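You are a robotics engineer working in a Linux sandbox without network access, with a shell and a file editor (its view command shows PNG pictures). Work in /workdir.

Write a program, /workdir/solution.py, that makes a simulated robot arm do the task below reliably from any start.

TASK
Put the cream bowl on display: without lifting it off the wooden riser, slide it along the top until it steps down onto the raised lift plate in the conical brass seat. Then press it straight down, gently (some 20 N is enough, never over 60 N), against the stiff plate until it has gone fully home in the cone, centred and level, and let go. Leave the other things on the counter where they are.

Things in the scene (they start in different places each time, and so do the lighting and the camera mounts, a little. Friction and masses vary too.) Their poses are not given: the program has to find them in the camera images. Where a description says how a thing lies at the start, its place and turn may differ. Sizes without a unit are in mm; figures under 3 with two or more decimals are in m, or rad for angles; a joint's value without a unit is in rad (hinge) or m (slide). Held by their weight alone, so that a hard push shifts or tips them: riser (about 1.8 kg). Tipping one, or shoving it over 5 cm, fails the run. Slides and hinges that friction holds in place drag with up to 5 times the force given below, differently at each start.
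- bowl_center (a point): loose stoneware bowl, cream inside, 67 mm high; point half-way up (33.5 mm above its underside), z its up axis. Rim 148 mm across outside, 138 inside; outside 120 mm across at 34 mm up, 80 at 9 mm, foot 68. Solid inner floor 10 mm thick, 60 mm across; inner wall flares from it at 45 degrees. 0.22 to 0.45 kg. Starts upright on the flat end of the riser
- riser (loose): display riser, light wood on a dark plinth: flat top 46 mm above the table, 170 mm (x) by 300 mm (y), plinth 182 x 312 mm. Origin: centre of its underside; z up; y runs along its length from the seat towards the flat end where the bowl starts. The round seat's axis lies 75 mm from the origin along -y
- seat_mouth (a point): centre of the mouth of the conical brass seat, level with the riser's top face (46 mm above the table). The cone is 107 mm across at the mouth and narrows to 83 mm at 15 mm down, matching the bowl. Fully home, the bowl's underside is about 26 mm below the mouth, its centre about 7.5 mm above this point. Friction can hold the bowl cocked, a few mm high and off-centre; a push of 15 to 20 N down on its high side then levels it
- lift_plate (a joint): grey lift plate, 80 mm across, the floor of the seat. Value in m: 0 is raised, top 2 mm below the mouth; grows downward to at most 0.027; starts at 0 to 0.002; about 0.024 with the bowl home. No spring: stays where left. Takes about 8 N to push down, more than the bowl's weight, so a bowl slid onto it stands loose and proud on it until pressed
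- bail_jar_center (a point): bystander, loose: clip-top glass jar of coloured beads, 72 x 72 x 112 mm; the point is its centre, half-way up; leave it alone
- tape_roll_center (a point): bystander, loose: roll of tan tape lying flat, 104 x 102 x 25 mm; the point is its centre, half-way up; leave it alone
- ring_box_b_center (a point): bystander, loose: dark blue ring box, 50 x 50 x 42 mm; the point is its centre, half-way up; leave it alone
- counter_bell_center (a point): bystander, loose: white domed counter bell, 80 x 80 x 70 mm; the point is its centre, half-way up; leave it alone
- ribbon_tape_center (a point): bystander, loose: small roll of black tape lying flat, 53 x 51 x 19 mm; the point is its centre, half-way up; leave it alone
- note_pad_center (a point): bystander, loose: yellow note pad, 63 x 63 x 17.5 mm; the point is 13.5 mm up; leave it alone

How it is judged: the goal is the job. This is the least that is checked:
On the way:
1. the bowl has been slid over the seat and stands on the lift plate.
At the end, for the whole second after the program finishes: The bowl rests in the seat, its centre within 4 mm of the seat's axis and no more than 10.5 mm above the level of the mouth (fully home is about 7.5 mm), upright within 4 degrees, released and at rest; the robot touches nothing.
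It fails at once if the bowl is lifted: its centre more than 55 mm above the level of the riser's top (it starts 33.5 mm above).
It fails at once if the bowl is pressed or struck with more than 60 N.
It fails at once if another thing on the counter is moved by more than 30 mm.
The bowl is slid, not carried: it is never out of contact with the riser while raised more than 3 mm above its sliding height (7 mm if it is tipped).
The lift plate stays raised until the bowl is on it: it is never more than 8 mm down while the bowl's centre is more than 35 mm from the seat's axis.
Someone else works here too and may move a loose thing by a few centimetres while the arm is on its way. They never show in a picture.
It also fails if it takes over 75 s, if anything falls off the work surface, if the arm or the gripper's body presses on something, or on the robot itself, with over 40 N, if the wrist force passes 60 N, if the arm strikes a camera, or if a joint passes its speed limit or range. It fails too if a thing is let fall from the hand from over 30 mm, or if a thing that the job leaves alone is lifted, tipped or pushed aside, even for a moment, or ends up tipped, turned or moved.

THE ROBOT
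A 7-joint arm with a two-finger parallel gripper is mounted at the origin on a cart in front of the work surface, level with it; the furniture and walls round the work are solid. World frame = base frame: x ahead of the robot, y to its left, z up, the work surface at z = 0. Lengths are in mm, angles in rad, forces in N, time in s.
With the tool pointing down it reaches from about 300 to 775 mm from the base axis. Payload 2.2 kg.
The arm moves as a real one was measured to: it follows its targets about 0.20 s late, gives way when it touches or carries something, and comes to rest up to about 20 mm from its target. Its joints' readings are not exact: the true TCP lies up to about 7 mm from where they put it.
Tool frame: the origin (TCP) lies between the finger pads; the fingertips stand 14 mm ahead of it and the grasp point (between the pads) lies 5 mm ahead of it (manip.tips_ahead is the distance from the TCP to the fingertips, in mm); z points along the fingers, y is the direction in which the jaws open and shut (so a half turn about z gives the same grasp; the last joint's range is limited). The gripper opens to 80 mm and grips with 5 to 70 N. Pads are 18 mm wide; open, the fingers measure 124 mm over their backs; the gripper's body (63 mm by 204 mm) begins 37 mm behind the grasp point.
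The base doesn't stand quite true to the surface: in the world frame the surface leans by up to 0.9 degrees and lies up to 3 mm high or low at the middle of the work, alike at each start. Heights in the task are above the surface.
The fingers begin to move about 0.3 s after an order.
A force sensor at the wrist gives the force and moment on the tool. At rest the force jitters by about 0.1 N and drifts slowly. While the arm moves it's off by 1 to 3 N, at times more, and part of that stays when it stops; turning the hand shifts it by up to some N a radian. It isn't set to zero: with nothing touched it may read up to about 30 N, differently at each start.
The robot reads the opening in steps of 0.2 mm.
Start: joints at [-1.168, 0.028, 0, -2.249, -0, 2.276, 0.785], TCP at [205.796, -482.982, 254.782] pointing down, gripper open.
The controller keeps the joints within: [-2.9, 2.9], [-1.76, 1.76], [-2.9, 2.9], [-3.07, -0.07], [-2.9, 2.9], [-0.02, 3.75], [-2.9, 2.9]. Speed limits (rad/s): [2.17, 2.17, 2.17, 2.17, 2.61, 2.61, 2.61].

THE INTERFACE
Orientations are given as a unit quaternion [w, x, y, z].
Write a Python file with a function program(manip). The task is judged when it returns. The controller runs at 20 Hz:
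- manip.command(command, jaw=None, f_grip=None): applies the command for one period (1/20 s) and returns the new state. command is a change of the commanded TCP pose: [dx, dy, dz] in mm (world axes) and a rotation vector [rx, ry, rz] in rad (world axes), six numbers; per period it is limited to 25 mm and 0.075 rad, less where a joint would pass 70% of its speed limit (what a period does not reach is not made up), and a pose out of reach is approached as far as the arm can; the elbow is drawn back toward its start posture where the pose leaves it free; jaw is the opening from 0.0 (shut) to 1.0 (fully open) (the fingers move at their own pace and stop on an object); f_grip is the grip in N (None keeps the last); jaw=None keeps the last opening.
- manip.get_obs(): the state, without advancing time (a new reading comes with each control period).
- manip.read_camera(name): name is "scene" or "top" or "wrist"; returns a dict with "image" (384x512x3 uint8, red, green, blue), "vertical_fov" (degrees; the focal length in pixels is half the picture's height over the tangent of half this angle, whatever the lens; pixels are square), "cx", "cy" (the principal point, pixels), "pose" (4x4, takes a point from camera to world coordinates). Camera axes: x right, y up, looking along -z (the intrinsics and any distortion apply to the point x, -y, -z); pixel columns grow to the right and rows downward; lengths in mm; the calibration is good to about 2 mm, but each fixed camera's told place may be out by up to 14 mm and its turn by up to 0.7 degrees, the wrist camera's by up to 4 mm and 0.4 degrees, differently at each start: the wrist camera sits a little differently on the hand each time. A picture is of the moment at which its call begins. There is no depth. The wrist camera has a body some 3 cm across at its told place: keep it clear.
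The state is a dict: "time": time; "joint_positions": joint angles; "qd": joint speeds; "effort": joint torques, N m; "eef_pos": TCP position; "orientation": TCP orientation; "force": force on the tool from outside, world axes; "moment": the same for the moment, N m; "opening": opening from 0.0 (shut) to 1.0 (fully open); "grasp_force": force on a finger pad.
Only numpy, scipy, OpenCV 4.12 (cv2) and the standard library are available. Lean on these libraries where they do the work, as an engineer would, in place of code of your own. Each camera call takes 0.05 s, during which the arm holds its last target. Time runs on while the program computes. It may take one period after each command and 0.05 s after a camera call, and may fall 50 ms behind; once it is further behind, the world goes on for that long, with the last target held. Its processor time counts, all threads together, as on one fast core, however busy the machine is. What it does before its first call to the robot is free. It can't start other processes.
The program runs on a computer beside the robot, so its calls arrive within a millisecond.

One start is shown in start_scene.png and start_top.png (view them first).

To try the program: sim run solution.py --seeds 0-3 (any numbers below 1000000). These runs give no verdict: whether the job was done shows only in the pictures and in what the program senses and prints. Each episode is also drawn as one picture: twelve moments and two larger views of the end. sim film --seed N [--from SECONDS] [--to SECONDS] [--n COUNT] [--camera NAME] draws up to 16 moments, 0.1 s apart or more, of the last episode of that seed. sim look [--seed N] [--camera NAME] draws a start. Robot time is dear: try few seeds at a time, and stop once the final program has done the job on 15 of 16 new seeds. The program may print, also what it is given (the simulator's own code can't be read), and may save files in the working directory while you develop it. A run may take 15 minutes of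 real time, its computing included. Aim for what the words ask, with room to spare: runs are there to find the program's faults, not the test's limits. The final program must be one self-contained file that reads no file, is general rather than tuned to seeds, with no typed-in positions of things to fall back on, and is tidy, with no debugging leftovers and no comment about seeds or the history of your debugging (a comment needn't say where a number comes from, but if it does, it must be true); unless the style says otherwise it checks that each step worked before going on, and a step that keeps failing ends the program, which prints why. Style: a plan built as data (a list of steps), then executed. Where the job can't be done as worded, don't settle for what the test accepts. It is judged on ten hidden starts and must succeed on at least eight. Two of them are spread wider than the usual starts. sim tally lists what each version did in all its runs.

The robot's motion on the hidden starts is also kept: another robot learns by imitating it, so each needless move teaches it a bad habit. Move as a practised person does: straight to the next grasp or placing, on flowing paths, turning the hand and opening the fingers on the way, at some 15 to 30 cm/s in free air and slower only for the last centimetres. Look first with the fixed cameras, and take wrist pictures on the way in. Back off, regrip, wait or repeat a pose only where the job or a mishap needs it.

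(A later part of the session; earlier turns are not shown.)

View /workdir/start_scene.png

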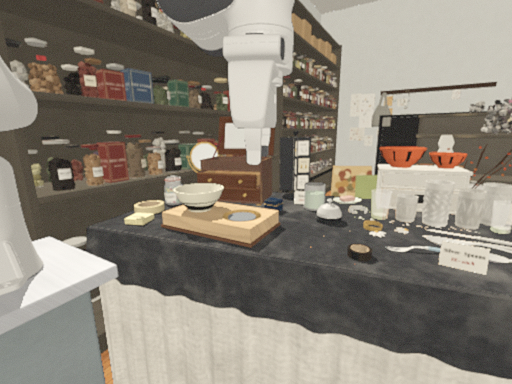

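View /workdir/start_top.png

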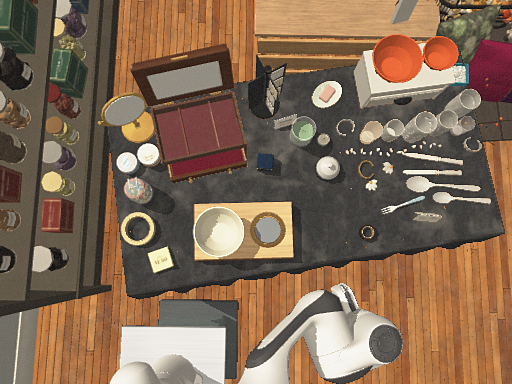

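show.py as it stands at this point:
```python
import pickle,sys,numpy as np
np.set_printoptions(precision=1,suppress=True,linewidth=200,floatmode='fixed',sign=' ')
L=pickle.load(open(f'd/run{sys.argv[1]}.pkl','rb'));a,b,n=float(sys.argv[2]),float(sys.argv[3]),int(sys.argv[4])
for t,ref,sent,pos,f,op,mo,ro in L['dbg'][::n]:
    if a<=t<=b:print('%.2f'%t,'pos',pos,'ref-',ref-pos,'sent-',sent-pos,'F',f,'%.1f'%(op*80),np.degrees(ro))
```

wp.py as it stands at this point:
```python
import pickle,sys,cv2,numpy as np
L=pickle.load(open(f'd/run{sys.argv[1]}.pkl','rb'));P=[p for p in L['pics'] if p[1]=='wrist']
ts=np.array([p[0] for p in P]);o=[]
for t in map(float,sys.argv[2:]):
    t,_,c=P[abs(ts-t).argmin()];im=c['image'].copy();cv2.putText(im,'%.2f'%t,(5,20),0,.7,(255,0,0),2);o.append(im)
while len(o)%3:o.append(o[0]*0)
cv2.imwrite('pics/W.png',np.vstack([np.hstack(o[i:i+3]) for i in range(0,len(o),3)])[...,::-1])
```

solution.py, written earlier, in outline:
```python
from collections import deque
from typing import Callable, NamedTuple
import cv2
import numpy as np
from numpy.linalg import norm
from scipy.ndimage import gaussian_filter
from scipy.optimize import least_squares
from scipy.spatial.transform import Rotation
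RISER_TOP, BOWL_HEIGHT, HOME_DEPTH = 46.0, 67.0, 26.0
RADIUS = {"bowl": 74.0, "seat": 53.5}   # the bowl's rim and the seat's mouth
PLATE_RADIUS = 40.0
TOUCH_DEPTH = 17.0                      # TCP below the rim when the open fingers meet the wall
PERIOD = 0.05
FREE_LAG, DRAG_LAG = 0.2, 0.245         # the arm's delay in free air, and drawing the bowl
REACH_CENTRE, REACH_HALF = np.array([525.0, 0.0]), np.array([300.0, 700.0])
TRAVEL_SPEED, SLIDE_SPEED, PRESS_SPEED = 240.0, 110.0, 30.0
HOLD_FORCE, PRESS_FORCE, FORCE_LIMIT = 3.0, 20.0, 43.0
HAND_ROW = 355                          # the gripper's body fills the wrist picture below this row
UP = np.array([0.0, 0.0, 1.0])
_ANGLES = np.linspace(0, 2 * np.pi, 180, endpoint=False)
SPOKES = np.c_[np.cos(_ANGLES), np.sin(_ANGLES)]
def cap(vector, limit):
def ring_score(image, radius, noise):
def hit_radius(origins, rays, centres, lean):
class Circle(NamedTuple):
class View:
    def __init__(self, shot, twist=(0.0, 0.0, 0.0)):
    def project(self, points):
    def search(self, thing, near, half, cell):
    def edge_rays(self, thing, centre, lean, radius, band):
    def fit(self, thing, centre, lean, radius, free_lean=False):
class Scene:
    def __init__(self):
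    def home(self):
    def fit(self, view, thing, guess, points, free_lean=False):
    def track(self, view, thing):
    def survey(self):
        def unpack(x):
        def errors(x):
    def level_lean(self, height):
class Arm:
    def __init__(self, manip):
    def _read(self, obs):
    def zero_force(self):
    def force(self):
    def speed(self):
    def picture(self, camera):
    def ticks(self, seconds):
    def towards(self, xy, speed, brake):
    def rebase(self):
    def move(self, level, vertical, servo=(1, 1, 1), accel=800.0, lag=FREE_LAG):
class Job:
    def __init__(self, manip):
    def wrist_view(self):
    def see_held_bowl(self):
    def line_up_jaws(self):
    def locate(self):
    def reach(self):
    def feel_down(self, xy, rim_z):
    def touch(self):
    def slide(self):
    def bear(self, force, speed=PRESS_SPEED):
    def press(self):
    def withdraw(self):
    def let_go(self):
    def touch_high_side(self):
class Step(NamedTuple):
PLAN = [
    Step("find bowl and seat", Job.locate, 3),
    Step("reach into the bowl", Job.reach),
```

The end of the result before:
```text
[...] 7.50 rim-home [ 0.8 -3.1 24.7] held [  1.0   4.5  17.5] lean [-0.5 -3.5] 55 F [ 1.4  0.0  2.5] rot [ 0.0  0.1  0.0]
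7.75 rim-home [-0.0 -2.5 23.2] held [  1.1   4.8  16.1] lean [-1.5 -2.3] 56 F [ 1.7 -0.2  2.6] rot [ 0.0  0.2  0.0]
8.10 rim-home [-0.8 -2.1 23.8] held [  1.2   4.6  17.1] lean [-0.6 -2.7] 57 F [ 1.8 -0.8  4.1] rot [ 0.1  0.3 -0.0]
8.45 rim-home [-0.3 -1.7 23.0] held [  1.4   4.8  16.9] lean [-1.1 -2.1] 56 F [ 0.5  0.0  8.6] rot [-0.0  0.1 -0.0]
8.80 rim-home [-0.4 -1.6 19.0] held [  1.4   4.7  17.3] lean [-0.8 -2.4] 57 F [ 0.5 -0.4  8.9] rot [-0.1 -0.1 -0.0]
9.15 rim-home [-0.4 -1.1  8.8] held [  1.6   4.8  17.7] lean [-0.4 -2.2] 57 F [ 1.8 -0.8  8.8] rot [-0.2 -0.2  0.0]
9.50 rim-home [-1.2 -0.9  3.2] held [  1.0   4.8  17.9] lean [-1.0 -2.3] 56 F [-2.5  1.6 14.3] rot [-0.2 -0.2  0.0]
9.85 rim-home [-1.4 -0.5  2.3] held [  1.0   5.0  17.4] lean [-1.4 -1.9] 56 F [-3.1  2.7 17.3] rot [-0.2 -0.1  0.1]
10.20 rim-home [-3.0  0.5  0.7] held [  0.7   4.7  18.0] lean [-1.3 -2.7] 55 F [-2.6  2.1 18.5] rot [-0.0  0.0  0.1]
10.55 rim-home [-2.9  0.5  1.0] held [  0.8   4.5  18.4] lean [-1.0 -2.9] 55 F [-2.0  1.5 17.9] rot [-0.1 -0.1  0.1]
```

```bash
cd /workdir; python3 show.py 5 3.1 8.2 2; echo; python3 show.py 6 4.4 6 2; python3 wp.py 5 3.2 4.4 5.3; 
```

View /workdir/pics/W.png

```text
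3.15 pos [ 497.7 -237.5   97.7] ref- [ 0.0 -0.8  0.1] sent- [ 6.4 -4.0 -7.1] F [-2.4  1.7  5.0] 79.9 [-0.0  0.1  0.2]
3.30 pos [ 497.9 -237.9   97.6] ref- [ 0.6 -9.2  1.2] sent- [  6.9 -12.3  -6.0] F [-1.5  2.0  4.3] 79.9 [-0.2  0.1  0.2]
3.40 pos [ 498.2 -239.1   97.8] ref- [  1.1 -17.4   1.5] sent- [  7.4 -20.6  -5.6] F [-0.7  2.5  1.6] 79.9 [-0.3  0.1  0.2]
3.50 pos [ 498.9 -244.4   97.8] ref- [  1.3 -23.0   0.7] sent- [  7.6 -26.5  -6.5] F [-0.8  2.2  1.0] 79.9 [-0.5 -0.0 -0.3]
3.65 pos [ 500.7 -258.0   97.4] ref- [  1.0 -25.9   0.0] sent- [  7.1 -30.0  -7.2] F [-0.9  3.5  1.8] 79.9 [-1.0 -0.3 -0.7]
3.75 pos [ 502.4 -268.6   97.2] ref- [  0.2 -26.2  -0.4] sent- [  6.2 -31.0  -7.6] F [-0.2  2.2  2.6] 79.9 [-1.3 -0.5 -0.6]
3.90 pos [ 504.2 -287.0   97.0] ref- [ -0.1 -24.3  -0.6] sent- [  5.5 -29.8  -7.8] F [-0.2  2.8  2.3] 79.9 [-1.4 -0.7 -0.5]
4.00 pos [ 504.8 -298.2   97.0] ref- [  0.1 -24.0  -0.5] sent- [  5.5 -29.9  -7.7] F [ 0.4  3.1  3.0] 79.9 [-1.3 -0.7 -0.5]
4.10 pos [ 505.5 -310.1   97.0] ref- [  0.4 -23.2  -0.2] sent- [  5.6 -29.4  -7.4] F [-0.8  2.6  3.3] 79.9 [-1.1 -0.6 -0.4]
4.25 pos [ 506.3 -327.4   96.9] ref- [  0.9 -22.3  -0.1] sent- [  5.9 -28.7  -7.3] F [ 0.1  2.8  4.0] 79.9 [-0.8 -0.4 -0.3]
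4.35 pos [ 506.8 -338.1   96.8] ref- [  1.2 -22.1   0.4] sent- [  6.1 -28.6  -6.8] F [ 0.3  2.6  3.4] 79.9 [-0.6 -0.2 -0.2]
4.50 pos [ 507.6 -355.2   96.2] ref- [  1.5 -17.5   1.1] sent- [  6.3 -24.3  -6.1] F [-0.5  2.3  2.1] 79.9 [-0.4 -0.0 -0.2]
4.60 pos [ 508.5 -364.6   96.1] ref- [  1.0 -13.5   1.1] sent- [  5.9 -20.3  -6.1] F [-0.1  2.1  2.5] 79.9 [-0.4 -0.0 -0.1]
4.70 pos [ 509.5 -372.7   96.0] ref- [ 0.2 -7.3  0.9] sent- [  5.0 -14.2  -6.3] F [-0.5  1.9  3.2] 79.9 [-0.3 -0.0 -0.1]
4.85 pos [ 510.9 -380.2   95.9] ref- [-1.4 -0.3  1.2] sent- [ 3.2 -7.2 -6.0] F [-1.4  2.2  3.5] 79.9 [-0.3 -0.0 -0.1]
4.95 pos [ 511.5 -381.8   95.9] ref- [-2.0  1.2  1.5] sent- [ 2.3 -5.5 -5.7] F [-1.4  2.3  3.7] 79.9 [-0.2 -0.0 -0.0]
5.10 pos [ 511.5 -382.1   96.0] ref- [-2.2  1.4  1.9] sent- [ 1.5 -4.8 -5.3] F [-1.0  2.5  3.4] 79.9 [-0.1  0.0  0.0]
5.20 pos [ 511.5 -382.1   96.0] ref- [-2.3  1.4  2.3] sent- [ 1.0 -4.5 -4.9] F [-1.2  2.2  3.7] 79.9 [-0.0 -0.0  0.0]
5.30 pos [ 511.5 -382.2   96.0] ref- [-2.3  1.4  2.7] sent- [ 0.6 -4.2 -4.5] F [-0.7  2.2  3.7] 79.9 [ 0.0 -0.0  0.0]
5.45 pos [ 511.4 -382.3   96.0] ref- [-2.3  1.5  3.6] sent- [-0.0 -3.7 -3.6] F [-0.6  2.2  3.9] 79.9 [ 0.1 -0.1  0.0]
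5.55 pos [ 511.4 -382.3   96.0] ref- [-2.3  1.5  4.2] sent- [-0.5 -3.4 -3.0] F [-0.3  2.2  3.9] 79.9 [ 0.1 -0.1  0.0]
5.70 pos [ 511.3 -382.4   96.0] ref- [-2.3  1.6  5.1] sent- [-1.2 -2.8 -2.1] F [-0.3  2.2  4.2] 79.9 [ 0.2 -0.1  0.0]
5.80 pos [ 511.3 -382.4   96.0] ref- [-2.3  1.6  5.8] sent- [-1.6 -2.5 -1.4] F [-0.3  2.3  4.5] 79.9 [ 0.2 -0.2  0.0]
5.90 pos [ 511.2 -382.4   96.0] ref- [-2.3  1.6  6.7] sent- [-2.1 -2.2 -0.4] F [-0.2  2.3  4.5] 79.9 [ 0.2 -0.2  0.0]
6.05 pos [ 511.3 -382.4   96.0] ref- [-2.4  1.6  8.1] sent- [-2.8 -1.7  0.9] F [-0.1  2.5  4.1] 79.9 [ 0.2 -0.2  0.0]
6.15 pos [ 511.3 -382.4   96.1] ref- [-2.4  1.6  8.7] sent- [-3.3 -1.4  1.5] F [-0.3  2.4  3.9] 79.9 [ 0.2 -0.2  0.0]
6.30 pos [ 511.3 -382.4   96.2] ref- [-2.4  1.6  9.0] sent- [-4.0 -0.9  1.8] F [-0.3  2.2  3.4] 79.9 [ 0.2 -0.1  0.0]
6.40 pos [ 511.2 -382.4   96.1] ref- [-2.4  1.6  9.3] sent- [-4.5 -0.6  2.1] F [-0.1  2.4  3.1] 79.9 [ 0.1 -0.1  0.0]
6.50 pos [ 511.2 -382.4   96.1] ref- [-2.3  1.6  9.3] sent- [-4.9 -0.3  2.1] F [-0.0  2.5  3.1] 79.9 [ 0.1 -0.1  0.0]
6.65 pos [ 511.2 -382.3   96.2] ref- [-2.4  1.5  9.4] sent- [-5.6  0.1  2.2] F [ 0.1  2.4  2.9] 79.9 [ 0.1 -0.1  0.0]
6.75 pos [ 511.2 -382.3   96.1] ref- [-2.3  1.5  9.4] sent- [-6.1  0.4  2.2] F [-0.0  2.2  3.0] 79.9 [ 0.1 -0.0  0.0]
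6.90 pos [ 511.2 -382.3   96.1] ref- [-2.3  1.5  9.4] sent- [-6.7  0.9  2.2] F [-0.1  2.5  3.0] 79.9 [ 0.1 -0.0  0.0]
7.00 pos [ 511.2 -382.3   96.2] ref- [-2.3  1.5  9.4] sent- [-7.2  1.2  2.2] F [ 0.1  2.4  3.0] 79.9 [ 0.0 -0.0  0.0]
7.10 pos [ 511.1 -382.3   96.2] ref- [-2.2  1.5  9.3] sent- [-7.5  1.5  2.1] F [ 0.3  2.1  2.9] 79.9 [ 0.0  0.0  0.0]
7.25 pos [ 510.5 -382.6   96.2] ref- [-1.5  1.8  9.2] sent- [-7.4  2.2  2.0] F [-0.2  1.3  3.3] 79.9 [ 0.0  0.1  0.0]
7.35 pos [ 509.7 -382.9   96.3] ref- [-0.7  2.1  9.2] sent- [-6.9  2.9  2.0] F [-0.2  1.6  3.0] 79.9 [-0.0  0.1  0.0]
7.50 pos [ 509.0 -382.9   96.6] ref- [-1.1  2.0  8.8] sent- [-7.4  3.4  1.6] F [ 0.1  1.3  3.0] 79.9 [-0.0  0.1 -0.0]
7.60 pos [ 508.7 -382.5   96.8] ref- [-1.3  1.6  8.6] sent- [-7.6  3.5  1.4] F [ 0.2  1.2  2.6] 79.9 [ 0.0  0.1  0.0]
7.70 pos [ 508.2 -382.1   96.8] ref- [-1.1  1.2  8.3] sent- [-7.4  3.4  1.1] F [ 0.3  0.8  2.3] 79.9 [ 0.0  0.2  0.0]
7.85 pos [ 507.0 -381.5   95.9] ref- [ 0.3  1.1  4.7] sent- [-6.0  3.2 -2.5] F [ 0.4  0.5  1.4] 79.9 [ 0.1  0.3  0.0]
7.95 pos [ 505.7 -380.8   94.6] ref- [ 1.7  0.5  3.0] sent- [-4.6  2.7 -4.2] F [ 0.8  0.6  1.3] 79.9 [ 0.3  0.4  0.0]
8.05 pos [ 505.4 -380.5   94.2] ref- [ 2.4  0.3  0.3] sent- [-3.9  2.4 -6.8] F [ 1.7 -0.4  2.8] 79.9 [ 0.3  0.5 -0.0]
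8.20 pos [ 505.5 -380.5   94.2] ref- [ 3.0  0.2 -4.1] sent- [ -3.3   2.3 -11.3] F [ 1.0 -0.1  3.9] 79.9 [ 0.3  0.4 -0.1]

4.45 pos [ 473.5 -346.2   95.7] ref- [  3.2 -20.0   0.2] sent- [  7.3 -25.1  -7.7] F [ 0.1  2.0  1.0] 79.9 [-0.6 -0.1 -0.1]
4.55 pos [ 474.4 -356.8   94.3] ref- [  3.0 -14.9   0.4] sent- [  7.3 -20.2  -7.5] F [-1.2  1.7  3.2] 79.9 [-0.4  0.0 -0.1]
4.70 pos [ 477.0 -369.7   94.1] ref- [ 0.7 -6.6  1.3] sent- [  5.2 -12.0  -6.6] F [-0.8  1.2  4.2] 79.9 [-0.4 -0.1 -0.1]
4.80 pos [ 478.4 -374.4   94.2] ref- [-0.6 -3.0  1.8] sent- [ 3.9 -8.4 -6.1] F [-0.2  1.1  3.3] 79.9 [-0.3 -0.0 -0.0]
4.95 pos [ 479.8 -377.8   94.3] ref- [-2.8 -0.6  1.8] sent- [ 1.2 -5.8 -6.1] F [-0.8  1.5  3.3] 79.9 [-0.2  0.0  0.0]
5.05 pos [ 480.1 -378.6   94.3] ref- [-3.5 -0.1  2.0] sent- [ 0.1 -5.1 -5.9] F [-0.9  1.7  3.6] 79.9 [-0.1  0.0  0.0]
5.15 pos [ 479.9 -379.0   94.3] ref- [-3.5  0.0  2.3] sent- [-0.4 -4.8 -5.6] F [-0.3  1.8  3.0] 79.9 [-0.1 -0.0  0.1]
5.30 pos [ 479.8 -379.2   94.3] ref- [-3.9  0.1  2.6] sent- [-1.7 -4.7 -5.2] F [-0.1  1.7  3.5] 79.9 [-0.0 -0.1  0.1]
5.40 pos [ 479.6 -379.4   94.3] ref- [-3.8  0.3  2.9] sent- [-2.3 -4.4 -5.0] F [ 0.1  1.6  3.8] 79.9 [ 0.0 -0.1  0.1]
5.55 pos [ 479.2 -379.9   94.3] ref- [-3.6  0.7  3.8] sent- [-3.2 -3.8 -4.1] F [ 0.3  1.5  4.3] 79.9 [ 0.1 -0.1  0.1]
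5.65 pos [ 478.9 -380.3   94.2] ref- [-3.5  1.0  4.5] sent- [-3.7 -3.3 -3.4] F [ 0.5  1.6  3.9] 79.9 [ 0.1 -0.1  0.1]
5.75 pos [ 478.6 -380.6   94.2] ref- [-3.2  1.4  5.2] sent- [-4.0 -2.7 -2.7] F [ 0.5  1.6  4.1] 79.9 [ 0.1 -0.1  0.1]
5.90 pos [ 478.2 -381.2   94.2] ref- [-3.0  1.9  6.0] sent- [-4.7 -1.7 -1.9] F [ 0.7  1.6  3.9] 79.9 [ 0.1 -0.1  0.1]
6.00 pos [ 478.0 -381.4   94.2] ref- [-2.9  2.1  6.6] sent- [-5.1 -1.1 -1.3] F [ 0.8  1.6  4.0] 79.9 [ 0.1 -0.1  0.0]
```

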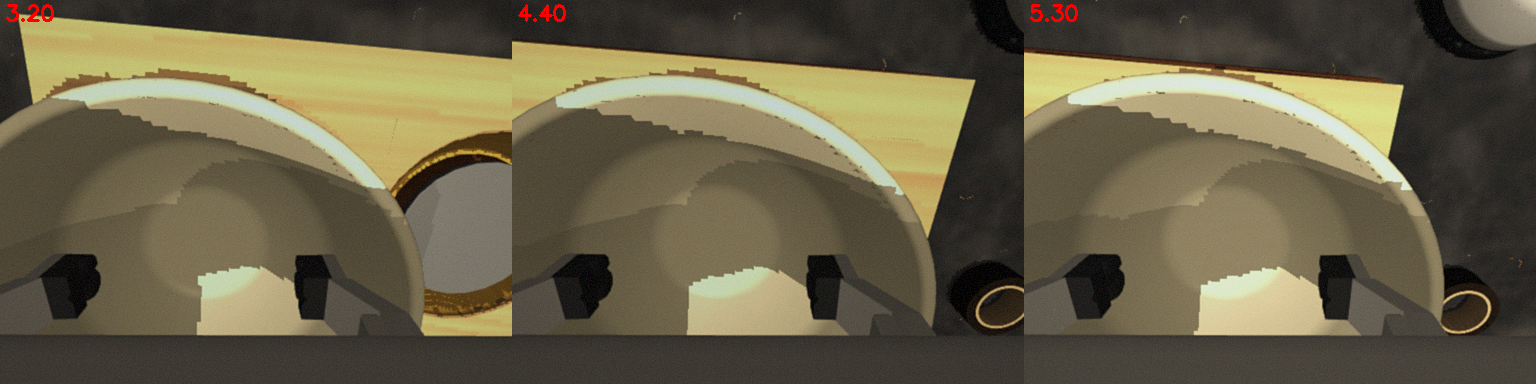

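```bash
cd /workdir; cat > idn.py <<'E'
import pickle,numpy as np
from scipy.optimize import least_squares
np.set_printoptions(precision=3,suppress=True,linewidth=200)
R=[]
for s in range(8):
    D=pickle.load(open(f'd/run{s}.pkl','rb'))['dbg'];t=np.array([d[0] for d in D]);u=np.array([d[2] for d in D]);p=np.array([d[3] for d in D])
    a=np.argmax(p[:,2]<99)+2;b=min(np.argmax(p[:,2]<93),np.searchsorted(t,t[a]+3))
    cyl=lambda q:np.c_[np.hypot(q[:,0],q[:,1]),np.arctan2(q[:,1],q[:,0])*600]
    R.append((t[a:b]-t[a],cyl(u[a:b]),cyl(p[a:b])))
T=np.arange(0,3,.005)
def sim(x,k):
    d,m,b,c,v0,g=x
    U=np.array([u[np.clip(np.searchsorted(t-.05,T-.05,'right')-1,0,None),k] for t,u,p in R])
    U=np.array([np.interp(T-d+.05,T,q) for q in U])
    X=np.array([p[0,k] for t,u,p in R]);V=0*X;o=[]
    for i in range(len(T)):
        o.append(X);V=(V+.005/m*(U[:,i]-X-g))/(1+.005/m*(b+c/np.sqrt(V*V+v0*v0)));X=X+V*.005
    o=np.array(o);return np.concatenate([np.interp(t,T,o[:,j])-p[:,k] for j,(t,u,p) in enumerate(R)])
for k in (0,1):
    s=least_squares(sim,[.05,.01,.15,4,5,0],args=(k,),bounds=([0,1e-3,0,0,.1,-9],[.3,1,1,20,200,9]),x_scale=[.01,.003,.02,1,2,1],diff_step=1e-3);print(s.x,s.fun.std())
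E
python3 idn.py
cat > bu.py <<'E'
import pickle,sys,numpy as np
from solution import *
np.set_printoptions(precision=1,suppress=True,linewidth=220,floatmode='fixed',sign=' ')
OUT={}
for seed in sys.argv[1:]:
  L=pickle.load(open(f'd/run{seed}.pkl','rb'))
  D=L['dbg'];ts=np.array([d[0] for d in D]);Z=np.array([d[3] for d in D])
  top=View(L['pics'][0][2]);S=Scene()
  seat,_=top.search("seat",np.r_[REACH_CENTRE,46],REACH_HALF,3.);bowl,_=top.search("bowl",seat+67*UP,280.,3.)
  S.place=dict(bowl=bowl,seat=seat);tin=ts[np.argmax(Z[:,2]<106)];SL=[];PL=[]
  for t,n,c in L['pics'][1:]:
      v=View(c)
      if t<tin:
          if S.track(v,'seat'):
              v2=View(c);v2.tint=-v2.tint;f=v2.fit('seat',S.place['seat']-3*UP,S.lean,40.)
              if f and len(f.rays)>80:PL.append((3,v,f.rays[::3]))
          S.track(v,'bowl')
      elif t<tin+2:
          f=v.fit('seat',S.place['seat'],S.lean,53.5)
          if f and len(f.rays)>45 and norm(f.centre-S.place['seat'])<5:SL.append((1,v,f.rays[::2]))
  A=[(j,v,r[::3]) for j,k in enumerate(('bowl','seat')) for v,r in S.sightings[k]]
  v=View(L['pics'][-1][2]);f=v.fit('bowl',v.search('bowl',S.home,110,2.)[0],np.zeros(2),74,True)
  P=np.array([S.place['bowl'],S.place['seat'],f.centre,S.place['seat']]);E=[(2,v,f.rays[::3])]
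  def run(name,DD,free,ws=1):
    DD=DD+E
    J=np.concatenate([[j]*len(r) for j,v,r in DD]);O=np.concatenate([[v.pos]*len(r) for j,v,r in DD]);RR=np.concatenate([[v.rot]*len(r) for j,v,r in DD]);ry=np.concatenate([r for j,v,r in DD])
    cam=np.einsum('nji,nj->ni',RR,ry);W=(150/(O[:,2]-P[J,2]))**(ws-1)
    sig=np.array([50]*9+[1,1]+[1]*3+[1,1]+[9,9]+[3,2,2]+[2,2,2.]+[3,1,1.])
    m=np.zeros(len(sig),bool);m[:18]=1;m[free]=1;m[24:26]=1
    def res(y):
        x=np.zeros(len(sig));x[m]=y
        C=P+np.r_[x[:9],x[3:6]+[0,0,x[24]-3]].reshape(4,3);h=(C[0]-C[1])@np.r_[x[9:11]/57.3,1]
        n=np.c_[(x[9:11]+(J==2)[:,None]*x[16:18])/57.3,np.ones(len(J))];C=C[J]
        c=cam.copy();c[:,:2]*=1+x[19]/100+x[20]/100*(c[:,:2]**2).sum(1,keepdims=True)
        c=c+np.cross(x[11:14]/57.3,c);d=np.einsum('nij,nj->ni',RR,c)
        Oo=O+RR@x[21:24];Oo=Oo+x[26]/100*(Oo-P[1])
        Q=Oo+d*(((C-Oo)*n).sum(1)/(d*n).sum(1))[:,None]-C
        r=norm(Q,axis=1);ta=(d*Q).sum(1)/r/d[:,2]
        return np.r_[W*(r-np.array([74+x[14],53.5+x[15],74+x[14],40+x[25]])[J]-(J%2==0)*x[18]*(np.sqrt(1+ta**2)-1)),y/sig[m],[h-67]*4]
    s=least_squares(res,np.zeros(m.sum()),loss='soft_l1',f_scale=.5);x=np.zeros(len(sig));x[m]=s.x
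    C=P[:3]+x[:9].reshape(3,3);n=np.r_[x[9:11]/57.3,1]
    OUT.setdefault(name,[]).append(np.r_[C[2]-C[1]-41*n,x[9:11],x[14:16],x[18:21],x[24:27]])
  run('base',A,[]);run('slide',A+SL,[]);run('plate',A+PL,[]);run('w',A,[],2);run('w slide',A+SL,[],2);run('f',A+SL+PL,[18,19,20]);run('t',A+SL+PL,[21,22,23]);run('scale',A+SL+PL,[26])
for k,v in OUT.items():print('%-8s'%k,'mean',np.mean(v,0),'\n         sd  ',np.std(v,0))
print(np.array(OUT['base']))
E
python3 bu.py 0 1 2 3 4 5 6 7
```

```text
[ 0.093  0.007  0.157 14.149  0.1   -9.   ] 0.6381807705910507
[ 0.078  0.01   0.136  1.814  0.1   -1.104] 1.0779573894593348
base     mean [-1.8  0.3  0.5  0.3 -0.5  0.4  1.3  0.0  0.0  0.0  0.0  0.0  0.0] 
         sd   [ 0.9  0.6  1.0  0.8  0.3  0.4  0.4  0.0  0.0  0.0  0.0  0.0  0.0]
slide    mean [-1.8  0.1  0.5  0.5 -0.4  0.4  1.3  0.0  0.0  0.0  0.0  0.0  0.0] 
         sd   [ 0.9  0.8  1.0  0.7  0.2  0.5  0.4  0.0  0.0  0.0  0.0  0.0  0.0]
plate    mean [-2.1 -0.0  0.3  0.3 -0.3  0.5  1.3  0.0  0.0  0.0 -0.2  0.6  0.0] 
         sd   [ 1.0  0.6  1.0  0.6  0.3  0.5  0.4  0.0  0.0  0.0  0.7  0.2  0.0]
w        mean [-1.9  0.3  0.7  0.3 -0.6  0.3  1.3  0.0  0.0  0.0  0.0  0.0  0.0] 
         sd   [ 0.9  0.7  0.9  0.7  0.3  0.4  0.4  0.0  0.0  0.0  0.0  0.0  0.0]
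w slide  mean [-1.7 -0.1  0.5  0.5 -0.4  0.4  1.2  0.0  0.0  0.0  0.0  0.0  0.0] 
         sd   [ 0.8  0.8  0.9  0.6  0.3  0.5  0.3  0.0  0.0  0.0  0.0  0.0  0.0]
f        mean [-1.8 -0.4  0.5  0.4 -0.3  0.4  1.1  1.1 -0.9 -0.7 -0.2  0.5  0.0] 
         sd   [ 0.9  0.7  1.4  0.4  0.3  0.5  0.3  2.6  0.4  0.3  0.7  0.2  0.0]
t        mean [-1.5  0.2  0.6  0.4 -0.3  0.7  1.4  0.0  0.0  0.0 -0.2  0.7  0.0] 
         sd   [ 0.6  0.7  0.9  0.4  0.2  0.4  0.3  0.0  0.0  0.0  0.7  0.2  0.0]
scale    mean [-1.8 -0.2 -0.4  0.4 -0.1 -1.1  0.2  0.0  0.0  0.0 -0.0 -0.2 -2.0] 
         sd   [ 0.9  0.6  1.1  0.5  0.3  0.8  0.3  0.0  0.0  0.0  0.6  0.4  0.9]
[[-0.2  0.5 -0.8  1.0 -0.7  1.2  1.3  0.0  0.0  0.0  0.0  0.0  0.0]
 [-1.5  0.8  1.3  1.5 -0.4 -0.2  1.9  0.0  0.0  0.0  0.0  0.0  0.0]
 [-1.1 -1.2  0.5 -1.3 -0.2 -0.1  0.6  0.0  0.0  0.0  0.0  0.0  0.0]
 [-2.3 -0.3  1.2  0.4 -0.6 -0.0  1.1  0.0  0.0  0.0  0.0  0.0  0.0]
 [-2.0  0.6 -0.2 -0.1 -0.1  0.5  1.8  0.0  0.0  0.0  0.0  0.0  0.0]
 [-3.3  0.4  2.4  0.4 -1.0  0.4  1.7  0.0  0.0  0.0  0.0  0.0  0.0]
 [-1.6  0.6  0.1  0.3 -0.6  0.6  1.3  0.0  0.0  0.0  0.0  0.0  0.0]
 [-2.9  0.9 -0.5  0.1 -0.2  0.6  1.1  0.0  0.0  0.0  0.0  0.0  0.0]]
```

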